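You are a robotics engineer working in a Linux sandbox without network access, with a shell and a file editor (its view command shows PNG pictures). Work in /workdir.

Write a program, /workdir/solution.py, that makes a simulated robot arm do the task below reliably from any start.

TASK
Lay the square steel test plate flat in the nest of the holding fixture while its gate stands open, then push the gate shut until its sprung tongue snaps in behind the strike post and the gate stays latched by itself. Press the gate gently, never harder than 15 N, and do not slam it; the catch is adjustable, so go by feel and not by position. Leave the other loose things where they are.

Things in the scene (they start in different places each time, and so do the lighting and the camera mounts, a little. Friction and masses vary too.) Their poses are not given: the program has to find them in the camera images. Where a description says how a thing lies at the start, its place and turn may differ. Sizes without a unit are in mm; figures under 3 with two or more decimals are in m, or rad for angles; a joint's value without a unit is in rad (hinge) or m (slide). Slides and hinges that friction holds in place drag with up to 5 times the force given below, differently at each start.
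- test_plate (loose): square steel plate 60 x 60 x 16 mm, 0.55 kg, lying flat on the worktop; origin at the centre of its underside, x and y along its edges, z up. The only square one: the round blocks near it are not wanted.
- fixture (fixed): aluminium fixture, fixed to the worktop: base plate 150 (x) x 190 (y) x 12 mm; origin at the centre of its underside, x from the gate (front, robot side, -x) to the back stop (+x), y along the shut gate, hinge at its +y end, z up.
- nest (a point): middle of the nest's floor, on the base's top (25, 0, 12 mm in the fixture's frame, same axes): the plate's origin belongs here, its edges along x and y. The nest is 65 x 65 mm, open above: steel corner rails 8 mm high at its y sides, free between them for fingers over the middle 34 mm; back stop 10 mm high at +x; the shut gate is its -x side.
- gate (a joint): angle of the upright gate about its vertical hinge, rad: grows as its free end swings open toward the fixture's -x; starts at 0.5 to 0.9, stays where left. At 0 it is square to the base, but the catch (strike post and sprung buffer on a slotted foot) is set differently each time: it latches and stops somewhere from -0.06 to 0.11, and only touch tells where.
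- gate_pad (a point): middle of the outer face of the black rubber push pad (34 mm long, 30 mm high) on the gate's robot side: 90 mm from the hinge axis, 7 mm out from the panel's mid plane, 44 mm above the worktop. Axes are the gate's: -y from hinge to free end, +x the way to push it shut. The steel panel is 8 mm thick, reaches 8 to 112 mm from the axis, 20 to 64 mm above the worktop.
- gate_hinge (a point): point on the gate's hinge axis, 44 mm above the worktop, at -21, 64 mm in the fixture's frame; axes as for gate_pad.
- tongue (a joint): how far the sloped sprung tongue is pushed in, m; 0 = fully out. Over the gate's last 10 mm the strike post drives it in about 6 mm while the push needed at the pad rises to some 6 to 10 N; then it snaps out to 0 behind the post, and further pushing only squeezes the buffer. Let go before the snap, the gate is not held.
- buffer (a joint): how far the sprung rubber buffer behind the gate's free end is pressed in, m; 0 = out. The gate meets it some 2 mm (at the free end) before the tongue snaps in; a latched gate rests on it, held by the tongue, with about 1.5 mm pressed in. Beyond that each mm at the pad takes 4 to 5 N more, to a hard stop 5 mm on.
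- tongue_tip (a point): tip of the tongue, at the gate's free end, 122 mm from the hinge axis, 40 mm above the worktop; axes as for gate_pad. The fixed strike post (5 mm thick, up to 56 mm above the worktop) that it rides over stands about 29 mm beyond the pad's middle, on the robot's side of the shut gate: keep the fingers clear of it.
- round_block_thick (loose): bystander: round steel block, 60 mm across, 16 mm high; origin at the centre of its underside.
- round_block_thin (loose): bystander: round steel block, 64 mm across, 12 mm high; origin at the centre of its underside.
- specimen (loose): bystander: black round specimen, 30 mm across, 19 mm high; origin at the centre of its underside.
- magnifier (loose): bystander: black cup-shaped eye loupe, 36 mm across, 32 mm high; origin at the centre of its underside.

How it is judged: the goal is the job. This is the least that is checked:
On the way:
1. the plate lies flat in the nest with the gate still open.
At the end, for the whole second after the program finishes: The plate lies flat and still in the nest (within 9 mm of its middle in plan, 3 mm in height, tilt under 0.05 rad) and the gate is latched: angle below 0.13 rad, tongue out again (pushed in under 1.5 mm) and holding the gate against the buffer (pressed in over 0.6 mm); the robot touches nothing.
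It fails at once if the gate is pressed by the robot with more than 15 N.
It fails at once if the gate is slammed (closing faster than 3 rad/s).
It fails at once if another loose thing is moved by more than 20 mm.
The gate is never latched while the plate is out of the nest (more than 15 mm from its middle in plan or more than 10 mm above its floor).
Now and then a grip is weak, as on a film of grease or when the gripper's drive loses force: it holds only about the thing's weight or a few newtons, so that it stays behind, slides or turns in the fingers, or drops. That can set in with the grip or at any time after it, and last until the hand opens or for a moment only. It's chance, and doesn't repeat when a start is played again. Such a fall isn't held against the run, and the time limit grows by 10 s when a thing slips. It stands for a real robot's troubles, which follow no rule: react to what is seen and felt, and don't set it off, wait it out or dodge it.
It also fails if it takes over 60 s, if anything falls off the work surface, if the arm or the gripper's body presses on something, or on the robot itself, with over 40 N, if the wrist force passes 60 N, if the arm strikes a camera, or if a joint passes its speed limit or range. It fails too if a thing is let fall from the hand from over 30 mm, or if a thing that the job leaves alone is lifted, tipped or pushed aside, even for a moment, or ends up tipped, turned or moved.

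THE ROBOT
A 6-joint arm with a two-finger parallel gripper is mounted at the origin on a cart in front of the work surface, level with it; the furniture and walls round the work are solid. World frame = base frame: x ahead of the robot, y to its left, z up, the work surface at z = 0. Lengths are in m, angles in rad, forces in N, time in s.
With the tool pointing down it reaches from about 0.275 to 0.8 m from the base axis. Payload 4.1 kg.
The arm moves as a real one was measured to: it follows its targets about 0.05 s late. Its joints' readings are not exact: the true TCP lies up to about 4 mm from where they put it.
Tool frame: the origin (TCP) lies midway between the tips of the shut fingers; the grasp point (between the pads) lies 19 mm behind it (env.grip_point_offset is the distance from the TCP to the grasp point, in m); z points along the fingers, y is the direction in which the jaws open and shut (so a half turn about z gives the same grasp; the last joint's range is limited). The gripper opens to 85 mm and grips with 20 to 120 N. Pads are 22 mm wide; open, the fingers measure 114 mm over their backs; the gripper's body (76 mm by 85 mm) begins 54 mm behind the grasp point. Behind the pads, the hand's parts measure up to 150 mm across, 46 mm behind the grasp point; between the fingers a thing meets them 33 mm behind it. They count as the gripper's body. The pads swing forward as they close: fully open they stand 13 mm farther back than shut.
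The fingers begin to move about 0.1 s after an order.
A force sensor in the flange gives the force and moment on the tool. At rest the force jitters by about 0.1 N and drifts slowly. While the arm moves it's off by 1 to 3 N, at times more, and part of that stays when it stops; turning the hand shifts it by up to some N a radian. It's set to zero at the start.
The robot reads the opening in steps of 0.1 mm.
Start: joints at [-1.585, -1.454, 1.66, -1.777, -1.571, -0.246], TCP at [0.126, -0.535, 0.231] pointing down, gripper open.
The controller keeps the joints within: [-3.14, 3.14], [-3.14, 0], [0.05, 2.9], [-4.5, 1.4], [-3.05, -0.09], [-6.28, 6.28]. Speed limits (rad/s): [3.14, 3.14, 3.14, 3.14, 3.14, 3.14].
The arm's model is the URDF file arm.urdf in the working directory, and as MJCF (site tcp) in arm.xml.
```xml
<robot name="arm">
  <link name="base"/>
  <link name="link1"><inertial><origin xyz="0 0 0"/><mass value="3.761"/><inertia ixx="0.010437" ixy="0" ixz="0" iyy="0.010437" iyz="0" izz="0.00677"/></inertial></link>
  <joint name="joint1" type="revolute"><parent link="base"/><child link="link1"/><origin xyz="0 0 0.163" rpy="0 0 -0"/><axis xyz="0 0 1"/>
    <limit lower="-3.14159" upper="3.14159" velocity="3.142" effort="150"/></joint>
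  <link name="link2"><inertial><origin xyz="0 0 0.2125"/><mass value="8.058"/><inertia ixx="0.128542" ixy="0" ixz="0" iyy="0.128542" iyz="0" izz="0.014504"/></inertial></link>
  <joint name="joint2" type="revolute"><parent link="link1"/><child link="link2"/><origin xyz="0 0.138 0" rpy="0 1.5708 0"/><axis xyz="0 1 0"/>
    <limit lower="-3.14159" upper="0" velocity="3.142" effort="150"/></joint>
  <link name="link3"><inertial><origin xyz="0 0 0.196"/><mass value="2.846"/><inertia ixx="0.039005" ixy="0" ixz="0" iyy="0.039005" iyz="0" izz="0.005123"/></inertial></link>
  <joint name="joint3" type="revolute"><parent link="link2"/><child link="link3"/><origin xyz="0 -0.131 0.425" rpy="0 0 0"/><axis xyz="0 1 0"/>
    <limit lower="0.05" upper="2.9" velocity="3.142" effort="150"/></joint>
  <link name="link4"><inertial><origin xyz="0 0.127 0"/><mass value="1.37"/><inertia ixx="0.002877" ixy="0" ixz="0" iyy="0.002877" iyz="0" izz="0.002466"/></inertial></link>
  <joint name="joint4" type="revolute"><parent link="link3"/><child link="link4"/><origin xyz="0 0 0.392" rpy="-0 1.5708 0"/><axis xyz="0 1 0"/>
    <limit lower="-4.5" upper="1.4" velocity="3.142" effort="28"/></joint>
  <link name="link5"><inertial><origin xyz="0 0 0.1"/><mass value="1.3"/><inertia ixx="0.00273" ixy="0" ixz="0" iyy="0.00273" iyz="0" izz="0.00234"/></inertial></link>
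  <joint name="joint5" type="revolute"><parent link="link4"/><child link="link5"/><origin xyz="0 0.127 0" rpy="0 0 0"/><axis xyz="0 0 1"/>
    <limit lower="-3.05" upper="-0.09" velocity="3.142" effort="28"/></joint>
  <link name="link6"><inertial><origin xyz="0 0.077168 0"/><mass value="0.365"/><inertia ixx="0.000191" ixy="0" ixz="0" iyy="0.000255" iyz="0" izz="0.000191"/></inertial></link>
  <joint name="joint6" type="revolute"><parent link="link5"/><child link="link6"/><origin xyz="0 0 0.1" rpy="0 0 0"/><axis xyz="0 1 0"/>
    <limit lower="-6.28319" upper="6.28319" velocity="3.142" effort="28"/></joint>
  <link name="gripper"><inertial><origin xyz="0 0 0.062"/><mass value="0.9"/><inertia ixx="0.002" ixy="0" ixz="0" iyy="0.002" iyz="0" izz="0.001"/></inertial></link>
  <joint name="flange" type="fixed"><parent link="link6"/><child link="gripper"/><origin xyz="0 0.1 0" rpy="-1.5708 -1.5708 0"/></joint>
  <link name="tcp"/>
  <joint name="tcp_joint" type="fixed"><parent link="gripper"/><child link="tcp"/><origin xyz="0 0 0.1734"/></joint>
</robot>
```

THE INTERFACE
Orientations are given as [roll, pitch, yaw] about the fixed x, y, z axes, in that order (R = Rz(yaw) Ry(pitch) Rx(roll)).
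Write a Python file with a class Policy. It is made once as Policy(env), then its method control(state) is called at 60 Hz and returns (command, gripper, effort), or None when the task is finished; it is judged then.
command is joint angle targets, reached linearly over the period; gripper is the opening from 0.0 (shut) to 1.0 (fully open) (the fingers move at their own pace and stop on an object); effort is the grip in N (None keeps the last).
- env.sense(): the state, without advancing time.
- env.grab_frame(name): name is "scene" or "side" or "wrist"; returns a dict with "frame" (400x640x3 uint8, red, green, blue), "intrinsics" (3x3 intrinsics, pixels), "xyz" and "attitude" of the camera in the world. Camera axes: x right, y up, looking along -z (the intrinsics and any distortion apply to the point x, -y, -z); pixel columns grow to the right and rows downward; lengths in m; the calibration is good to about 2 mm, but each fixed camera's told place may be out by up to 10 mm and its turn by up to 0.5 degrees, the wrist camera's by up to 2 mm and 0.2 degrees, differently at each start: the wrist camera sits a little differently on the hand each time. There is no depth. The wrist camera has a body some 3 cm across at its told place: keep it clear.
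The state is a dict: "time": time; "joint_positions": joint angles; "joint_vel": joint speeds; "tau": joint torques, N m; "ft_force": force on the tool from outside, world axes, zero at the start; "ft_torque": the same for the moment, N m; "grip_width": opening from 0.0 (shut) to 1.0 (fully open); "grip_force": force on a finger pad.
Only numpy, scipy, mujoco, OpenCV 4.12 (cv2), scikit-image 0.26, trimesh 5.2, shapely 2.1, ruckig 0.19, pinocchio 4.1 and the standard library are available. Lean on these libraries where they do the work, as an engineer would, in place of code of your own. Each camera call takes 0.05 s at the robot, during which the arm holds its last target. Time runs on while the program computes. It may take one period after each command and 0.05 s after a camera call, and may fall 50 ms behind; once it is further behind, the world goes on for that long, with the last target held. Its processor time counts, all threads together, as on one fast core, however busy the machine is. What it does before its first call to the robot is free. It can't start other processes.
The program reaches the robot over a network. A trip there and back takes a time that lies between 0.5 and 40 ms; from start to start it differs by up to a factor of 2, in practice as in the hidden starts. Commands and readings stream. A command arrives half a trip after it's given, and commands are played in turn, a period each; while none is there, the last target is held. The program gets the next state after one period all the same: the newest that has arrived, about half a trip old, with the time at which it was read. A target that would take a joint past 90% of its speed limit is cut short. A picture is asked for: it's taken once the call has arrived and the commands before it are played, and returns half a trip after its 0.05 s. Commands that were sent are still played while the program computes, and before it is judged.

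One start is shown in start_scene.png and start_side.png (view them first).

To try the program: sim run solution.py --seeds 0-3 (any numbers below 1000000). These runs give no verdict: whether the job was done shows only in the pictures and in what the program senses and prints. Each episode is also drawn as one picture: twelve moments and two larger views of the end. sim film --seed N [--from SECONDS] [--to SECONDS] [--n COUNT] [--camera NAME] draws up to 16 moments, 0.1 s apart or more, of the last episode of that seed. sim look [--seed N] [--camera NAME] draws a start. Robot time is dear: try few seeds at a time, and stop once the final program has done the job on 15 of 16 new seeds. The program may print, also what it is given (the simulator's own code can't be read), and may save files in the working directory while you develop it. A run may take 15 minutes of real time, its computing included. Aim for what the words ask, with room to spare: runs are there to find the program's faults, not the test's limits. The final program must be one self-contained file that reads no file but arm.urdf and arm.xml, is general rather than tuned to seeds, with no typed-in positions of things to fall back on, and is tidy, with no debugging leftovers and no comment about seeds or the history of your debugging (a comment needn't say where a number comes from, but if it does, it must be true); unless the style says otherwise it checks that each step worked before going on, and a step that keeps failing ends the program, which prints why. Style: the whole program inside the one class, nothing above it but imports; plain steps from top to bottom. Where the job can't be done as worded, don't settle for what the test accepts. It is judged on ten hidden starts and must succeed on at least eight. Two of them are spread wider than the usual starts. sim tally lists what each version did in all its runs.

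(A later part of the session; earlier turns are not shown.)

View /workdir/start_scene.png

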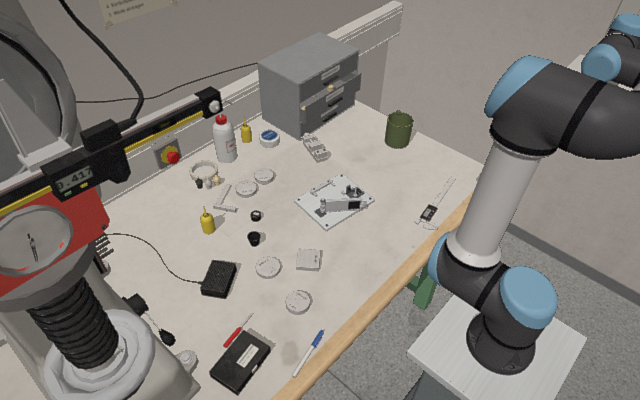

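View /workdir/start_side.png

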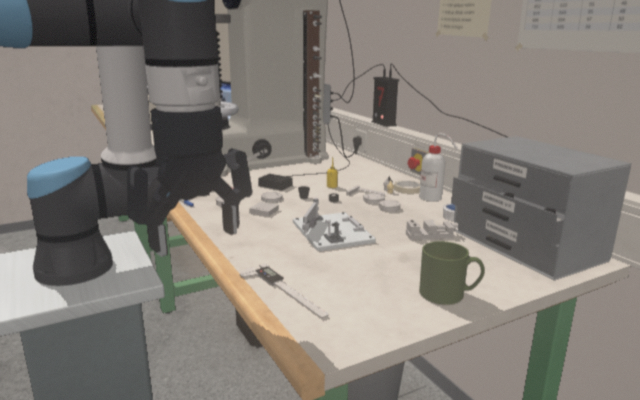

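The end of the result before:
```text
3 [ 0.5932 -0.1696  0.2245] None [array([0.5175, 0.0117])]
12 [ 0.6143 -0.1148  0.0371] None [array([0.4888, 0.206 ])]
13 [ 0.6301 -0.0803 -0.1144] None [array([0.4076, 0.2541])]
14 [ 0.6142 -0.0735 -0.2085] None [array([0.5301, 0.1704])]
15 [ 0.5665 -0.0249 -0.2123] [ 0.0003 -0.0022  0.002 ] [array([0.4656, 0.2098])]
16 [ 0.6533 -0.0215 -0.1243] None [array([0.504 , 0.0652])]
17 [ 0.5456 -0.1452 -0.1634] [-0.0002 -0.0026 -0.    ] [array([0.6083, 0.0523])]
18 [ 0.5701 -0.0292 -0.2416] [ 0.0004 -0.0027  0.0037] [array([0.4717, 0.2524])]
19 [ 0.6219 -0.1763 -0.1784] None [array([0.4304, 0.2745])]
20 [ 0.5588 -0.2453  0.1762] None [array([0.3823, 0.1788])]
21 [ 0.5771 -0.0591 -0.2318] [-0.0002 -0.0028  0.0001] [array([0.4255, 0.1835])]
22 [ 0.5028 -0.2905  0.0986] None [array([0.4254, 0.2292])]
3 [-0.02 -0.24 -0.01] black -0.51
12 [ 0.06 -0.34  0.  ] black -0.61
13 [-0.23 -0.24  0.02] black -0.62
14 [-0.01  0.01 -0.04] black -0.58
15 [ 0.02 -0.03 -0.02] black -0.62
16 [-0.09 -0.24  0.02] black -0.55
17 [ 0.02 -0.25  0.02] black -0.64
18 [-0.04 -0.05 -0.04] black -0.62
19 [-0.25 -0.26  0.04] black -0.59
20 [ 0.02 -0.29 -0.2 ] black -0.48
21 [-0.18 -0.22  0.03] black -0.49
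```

```bash
cd /workdir; sim run solution.py --seeds 114 | tee /tmp/o; grep -q Done /tmp/o && sim run solution.py --seeds 200-215 | grep -v -e printed: -e drawn
```

```text
seed 114: ran (39.6 s, 2.56 s of it while the program computed)
  peaks (forces smoothed over 0.04 s; joint_speed as a share of its limit): {'wrist_N': 15.53, 'joint_speed': 0.44}
  printed:
    Done: the plate is in the nest and the gate is latched at 0.01 rad; it was pressed with up to 9.6 N.
seed 114 drawn, picture: /workdir/pics/film_41_114.png
1 run
seed 200: ran (36.63 s, 2.73 s of it while the program computed)
  peaks (forces smoothed over 0.04 s; joint_speed as a share of its limit): {'wrist_N': 19.55, 'joint_speed': 0.46}
    Done: the plate is in the nest and the gate is latched at 0.01 rad; it was pressed with up to 9.7 N.
seed 201: ran (38.53 s, 2.64 s of it while the program computed)
  peaks (forces smoothed over 0.04 s; joint_speed as a share of its limit): {'wrist_N': 12.72, 'joint_speed': 0.46}
    Done: the plate is in the nest and the gate is latched at -0.01 rad; it was pressed with up to 9.7 N.
seed 202: ran (37.38 s, 2.71 s of it while the program computed)
  peaks (forces smoothed over 0.04 s; joint_speed as a share of its limit): {'wrist_N': 17.84, 'joint_speed': 0.5}
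    Done: the plate is in the nest and the gate is latched at 0.05 rad; it was pressed with up to 9.7 N.
seed 203: ran (36.34 s, 2.64 s of it while the program computed)
  peaks (forces smoothed over 0.04 s; joint_speed as a share of its limit): {'wrist_N': 25.33, 'joint_speed': 0.46}
    Done: the plate is in the nest and the gate is latched at 0.06 rad; it was pressed with up to 9.7 N.
seed 204: ran (36.54 s, 2.71 s of it while the program computed)
  peaks (forces smoothed over 0.04 s; joint_speed as a share of its limit): {'wrist_N': 19.95, 'joint_speed': 0.48}
    Done: the plate is in the nest and the gate is latched at 0.09 rad; it was pressed with up to 9.8 N.
seed 205: ran (36.29 s, 2.66 s of it while the program computed)
  peaks (forces smoothed over 0.04 s; joint_speed as a share of its limit): {'wrist_N': 10.41, 'joint_speed': 0.45}
    Done: the plate is in the nest and the gate is latched at 0.04 rad; it was pressed with up to 9.7 N.
seed 206: ran (38.34 s, 2.63 s of it while the program computed)
  peaks (forces smoothed over 0.04 s; joint_speed as a share of its limit): {'wrist_N': 21.68, 'joint_speed': 0.48}
    Done: the plate is in the nest and the gate is latched at -0.04 rad; it was pressed with up to 9.7 N.
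seed 207: ran (37.8 s, 2.64 s of it while the program computed)
  peaks (forces smoothed over 0.04 s; joint_speed as a share of its limit): {'wrist_N': 12.64, 'joint_speed': 0.45}
    Done: the plate is in the nest and the gate is latched at -0.02 rad; it was pressed with up to 9.8 N.
seed 208: ran (36.84 s, 2.63 s of it while the program computed)
  peaks (forces smoothed over 0.04 s; joint_speed as a share of its limit): {'wrist_N': 15.42, 'joint_speed': 0.43}
    Done: the plate is in the nest and the gate is latched at -0.04 rad; it was pressed with up to 9.6 N.
seed 209: ran (42.16 s, 3.15 s of it while the program computed)
  peaks (forces smoothed over 0.04 s; joint_speed as a share of its limit): {'wrist_N': 22.56, 'joint_speed': 0.46}
    The plate was not seated in the nest: picking it up again.
    Done: the plate is in the nest and the gate is latched at 0.08 rad; it was pressed with up to 9.7 N.
seed 210: ran (43.67 s, 3.1 s of it while the program computed)
  peaks (forces smoothed over 0.04 s; joint_speed as a share of its limit): {'wrist_N': 15.25, 'joint_speed': 0.54}
    The plate was not seated in the nest: picking it up again.
    Done: the plate is in the nest and the gate is latched at 0.10 rad; it was pressed with up to 9.7 N.
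seed 211: ran (43.48 s, 3.04 s of it while the program computed)
  peaks (forces smoothed over 0.04 s; joint_speed as a share of its limit): {'wrist_N': 13.94, 'joint_speed': 0.49}
    The plate was not seated in the nest: picking it up again.
    Done: the plate is in the nest and the gate is latched at 0.05 rad; it was pressed with up to 9.6 N.
seed 212: ran (36.25 s, 2.61 s of it while the program computed)
  peaks (forces smoothed over 0.04 s; joint_speed as a share of its limit): {'wrist_N': 13.36, 'joint_speed': 0.43}
    Done: the plate is in the nest and the gate is latched at 0.07 rad; it was pressed with up to 9.7 N.
seed 213: ran (36.95 s, 2.61 s of it while the program computed)
  peaks (forces smoothed over 0.04 s; joint_speed as a share of its limit): {'wrist_N': 14.31, 'joint_speed': 0.51}
    Done: the plate is in the nest and the gate is latched at 0.04 rad; it was pressed with up to 9.6 N.
seed 214: ran (36.63 s, 2.55 s of it while the program computed)
  peaks (forces smoothed over 0.04 s; joint_speed as a share of its limit): {'wrist_N': 19.82, 'joint_speed': 0.44}
    Done: the plate is in the nest and the gate is latched at 0.03 rad; it was pressed with up to 9.7 N.
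seed 215: ran (38.18 s, 2.75 s of it while the program computed)
  peaks (forces smoothed over 0.04 s; joint_speed as a share of its limit): {'wrist_N': 20.51, 'joint_speed': 0.45}
    Done: the plate is in the nest and the gate is latched at 0.01 rad; it was pressed with up to 9.6 N.
16 run
```

```bash
cd /workdir; for s in 209 210 211; do sim film --seed $s --from 10.5 --to 17.5 --n 12 --camera wrist; done; python - <<'E'
import cv2,glob,numpy as np
F=[cv2.imread(glob.glob(f'pics/film_*_{s}.png')[0]) for s in range(200,216)]
I=[cv2.resize(f[690:920,240:540],(450,345),interpolation=cv2.INTER_CUBIC) for f in F]
cv2.imwrite('/tmp/m.png',np.vstack([np.hstack(I[i:i+4]) for i in range(0,16,4)]))
I=[cv2.resize(np.hstack([f[90:200,90:200],f[540:650,990:1100]]),None,fx=2,fy=2,interpolation=cv2.INTER_CUBIC) for f in F]
cv2.imwrite('/tmp/m1.png',np.vstack([np.hstack(I[i:i+4]) for i in range(0,16,4)]))
cv2.imwrite('/tmp/m2.png',np.vstack([cv2.imread(glob.glob(f'pics/part_*_{s}.png')[0]) for s in (209,210,211)]))
E
sim tally | tail -20; grep -n -i -e dbg -e seed -e 'print(' solution.py
```

View /tmp/m.png

View /tmp/m1.png

View /tmp/m2.png

```text
picture: /workdir/pics/part_3_209.png
picture: /workdir/pics/part_4_210.png
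picture: /workdir/pics/part_5_211.png
version 1, dev/p0.py: 1 runs, on seeds 1; peak wrist force 0 N, highest fall 0 mm, largest shift of a thing to be left alone 0 mm
version 2, dev/p1.py: 3 runs, on seeds 1,4-5; peak wrist force 3 N, highest fall 0 mm, largest shift of a thing to be left alone 0 mm
version 3, dev/logged.py: 1 runs, on seeds 1; peak wrist force 18 N, highest fall 0 mm, largest shift of a thing to be left alone 0 mm
version 4, dev/logged.py: 4 runs, on seeds 2-5; peak wrist force 16 N, highest fall 0 mm, largest shift of a thing to be left alone 0 mm
version 5, dev/logged.py: 4 runs, on seeds 2-5; peak wrist force 16 N, highest fall 15 mm, largest shift of a thing to be left alone 0 mm
version 6, dev/logged.py: 4 runs, on seeds 2-5; peak wrist force 16 N, highest fall 15 mm, largest shift of a thing to be left alone 0 mm
version 7, dev/logged.py: 6 runs, on seeds 10-15; peak wrist force 23 N, highest fall 0 mm, largest shift of a thing to be left alone 0 mm
version 8, solution.py: 16 runs, on seeds 100-115; peak wrist force 20 N, highest fall 0 mm, largest shift of a thing to be left alone 0 mm
version 9, dev/logged.py: 1 runs, on seeds 114; peak wrist force 2 N, highest fall 0 mm, largest shift of a thing to be left alone 0 mm
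version 10, solution.py as it stands: 17 runs, on seeds 114,200-215; peak wrist force 25 N, highest fall 0 mm, largest shift of a thing to be left alone 0 mm
90:            print(f"Stopped: {reason}")
144:            print("The plate was not seated in the nest: picking it up again.")
357:        print(f"Done: the plate is in the nest and the gate is latched at {self.gate_angle:.2f} rad; "
```

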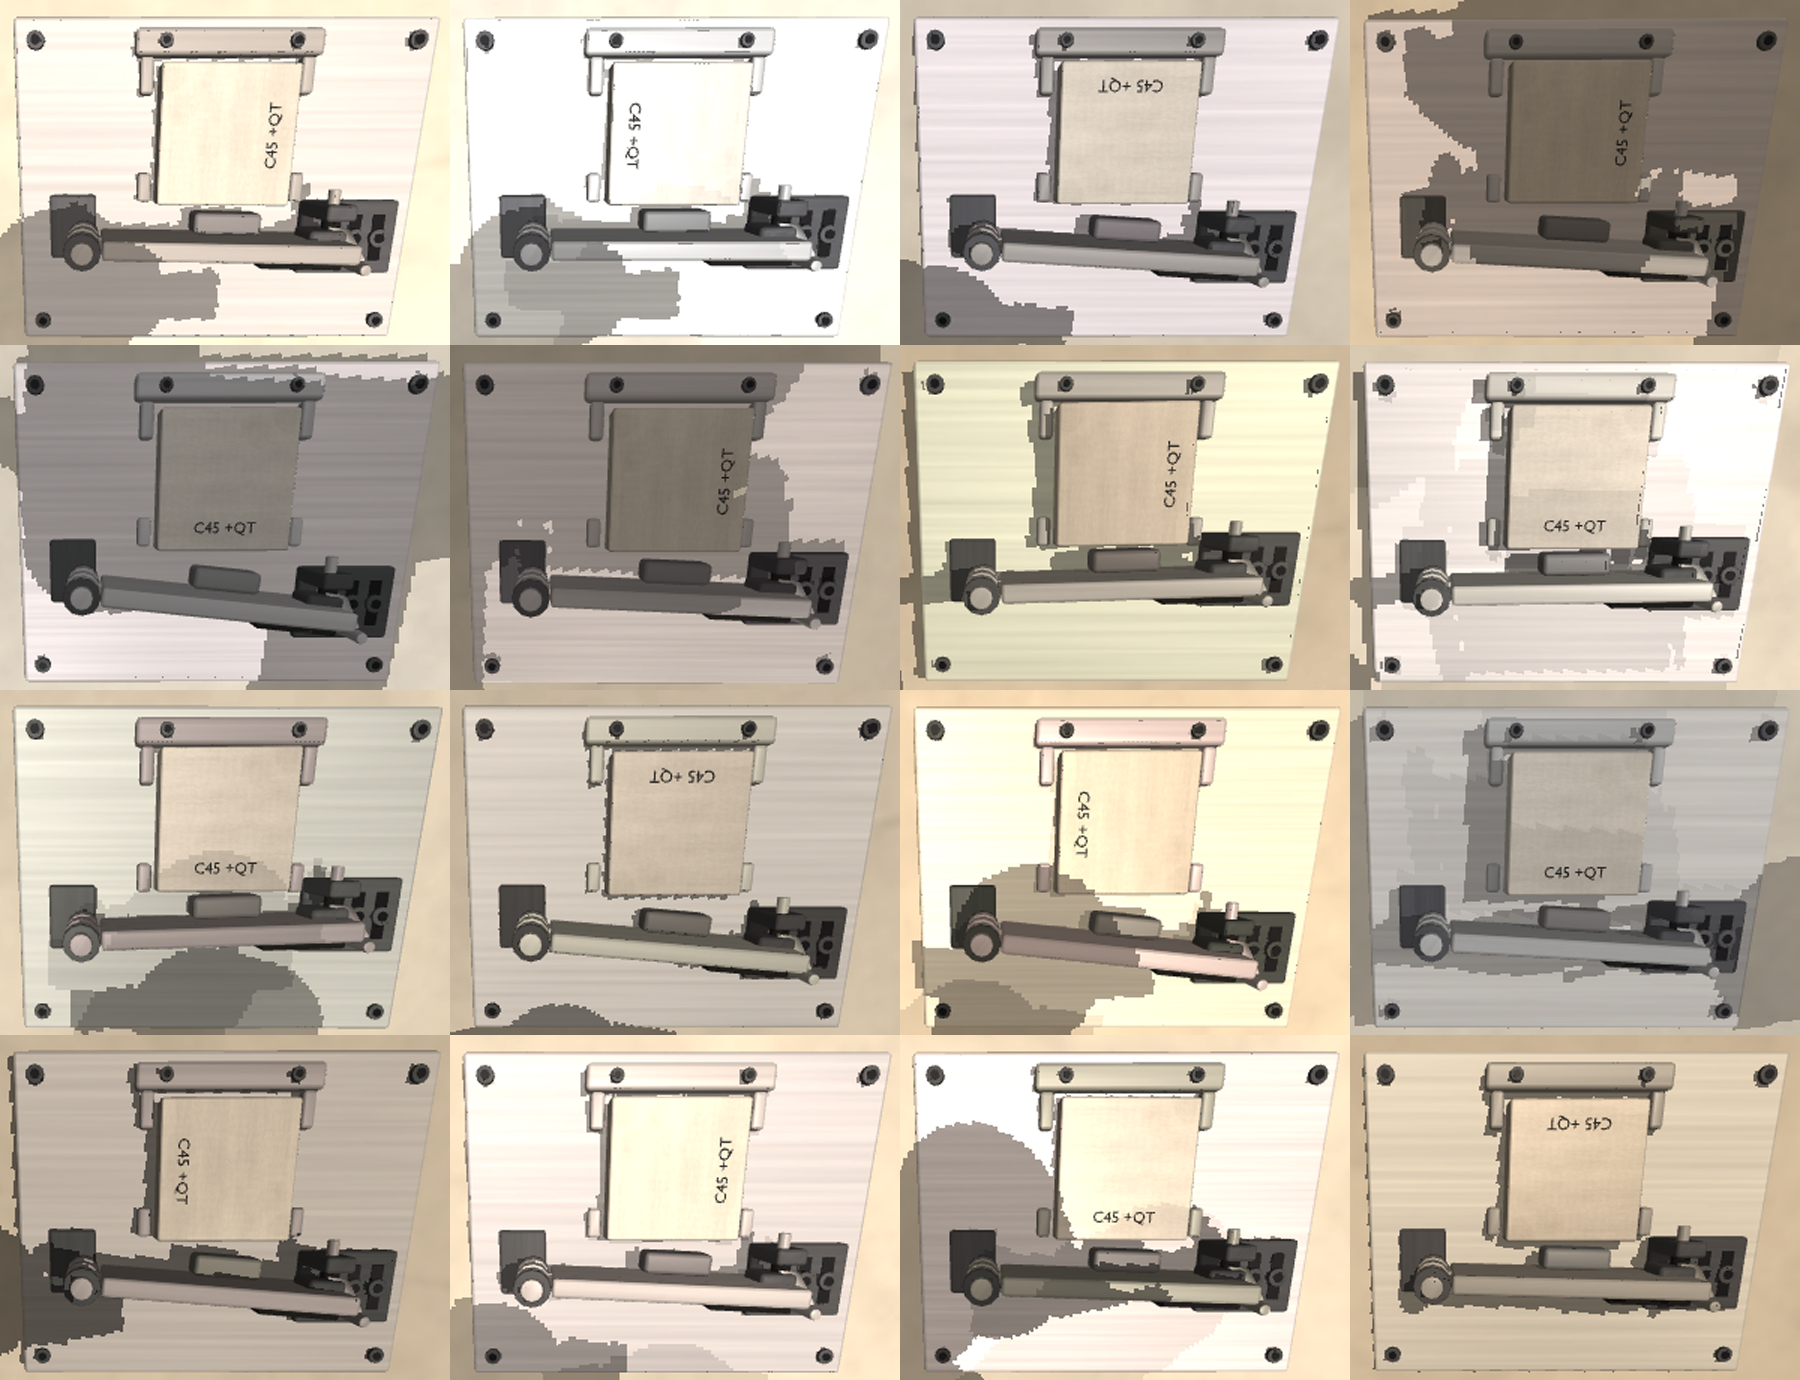

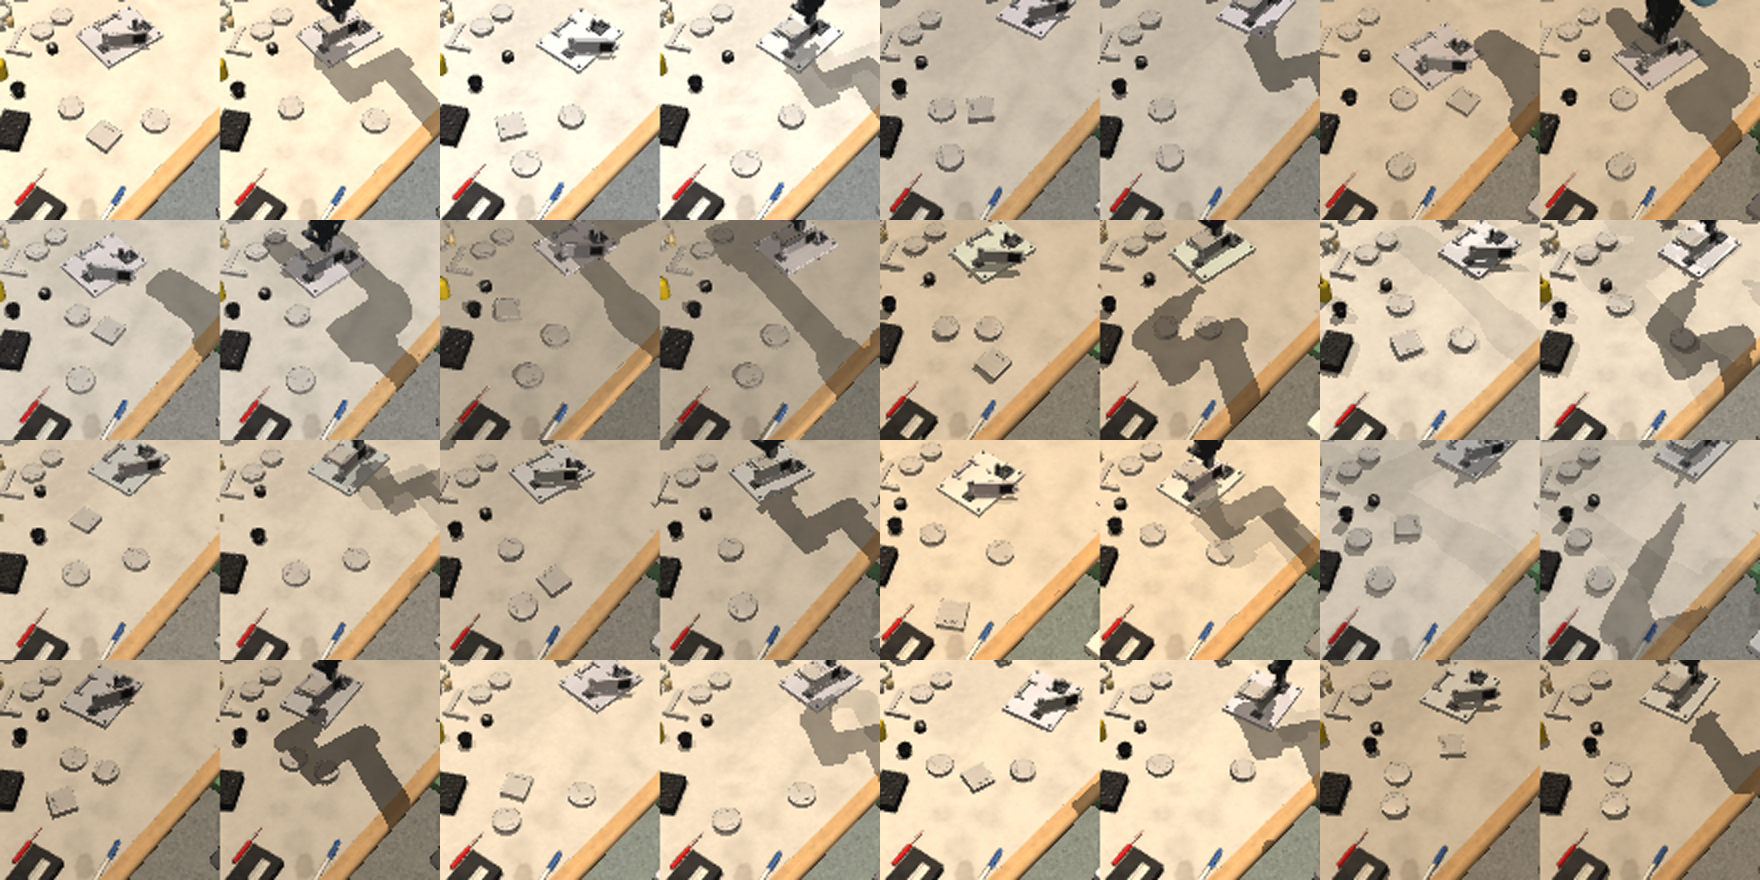

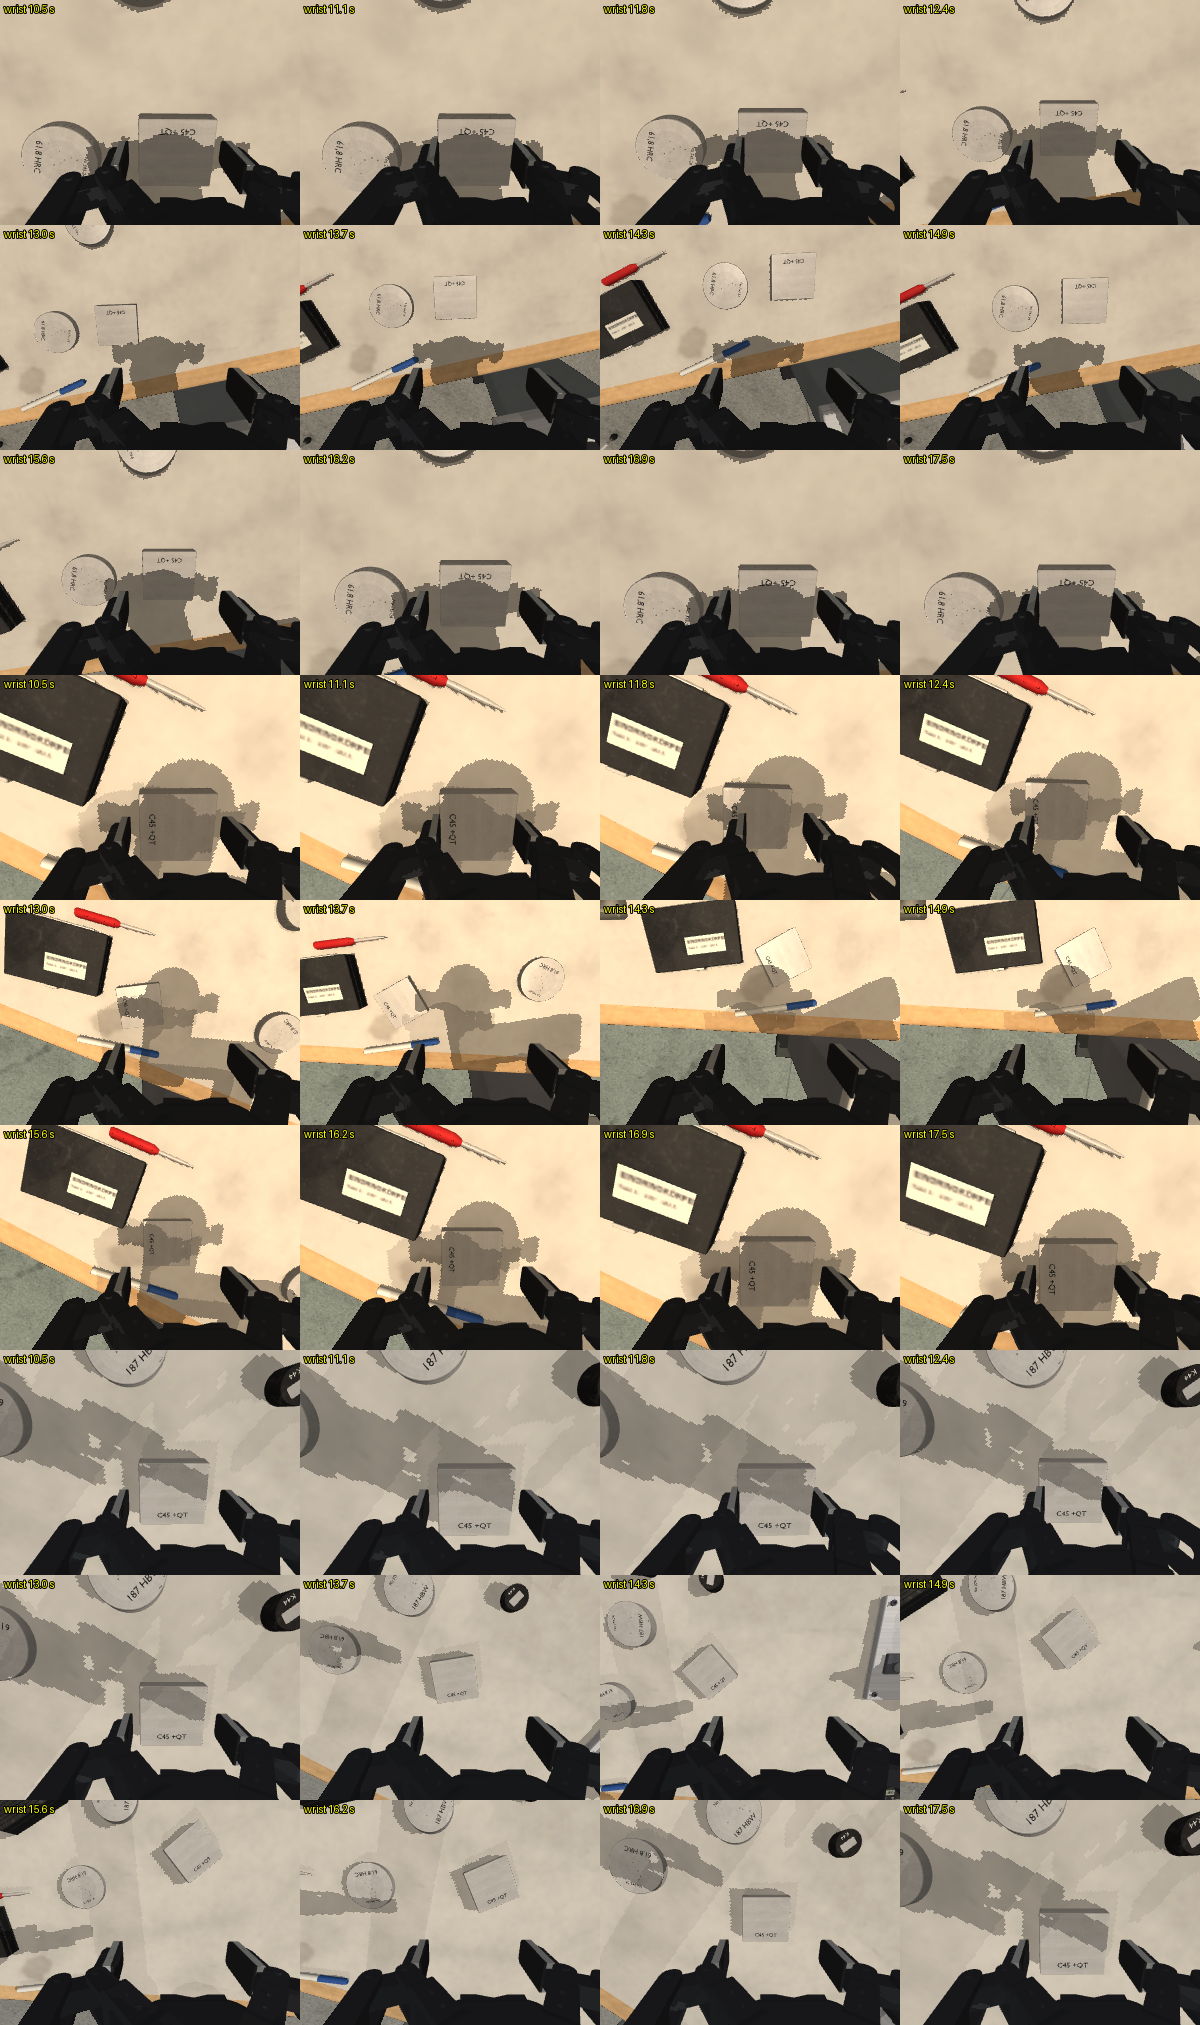

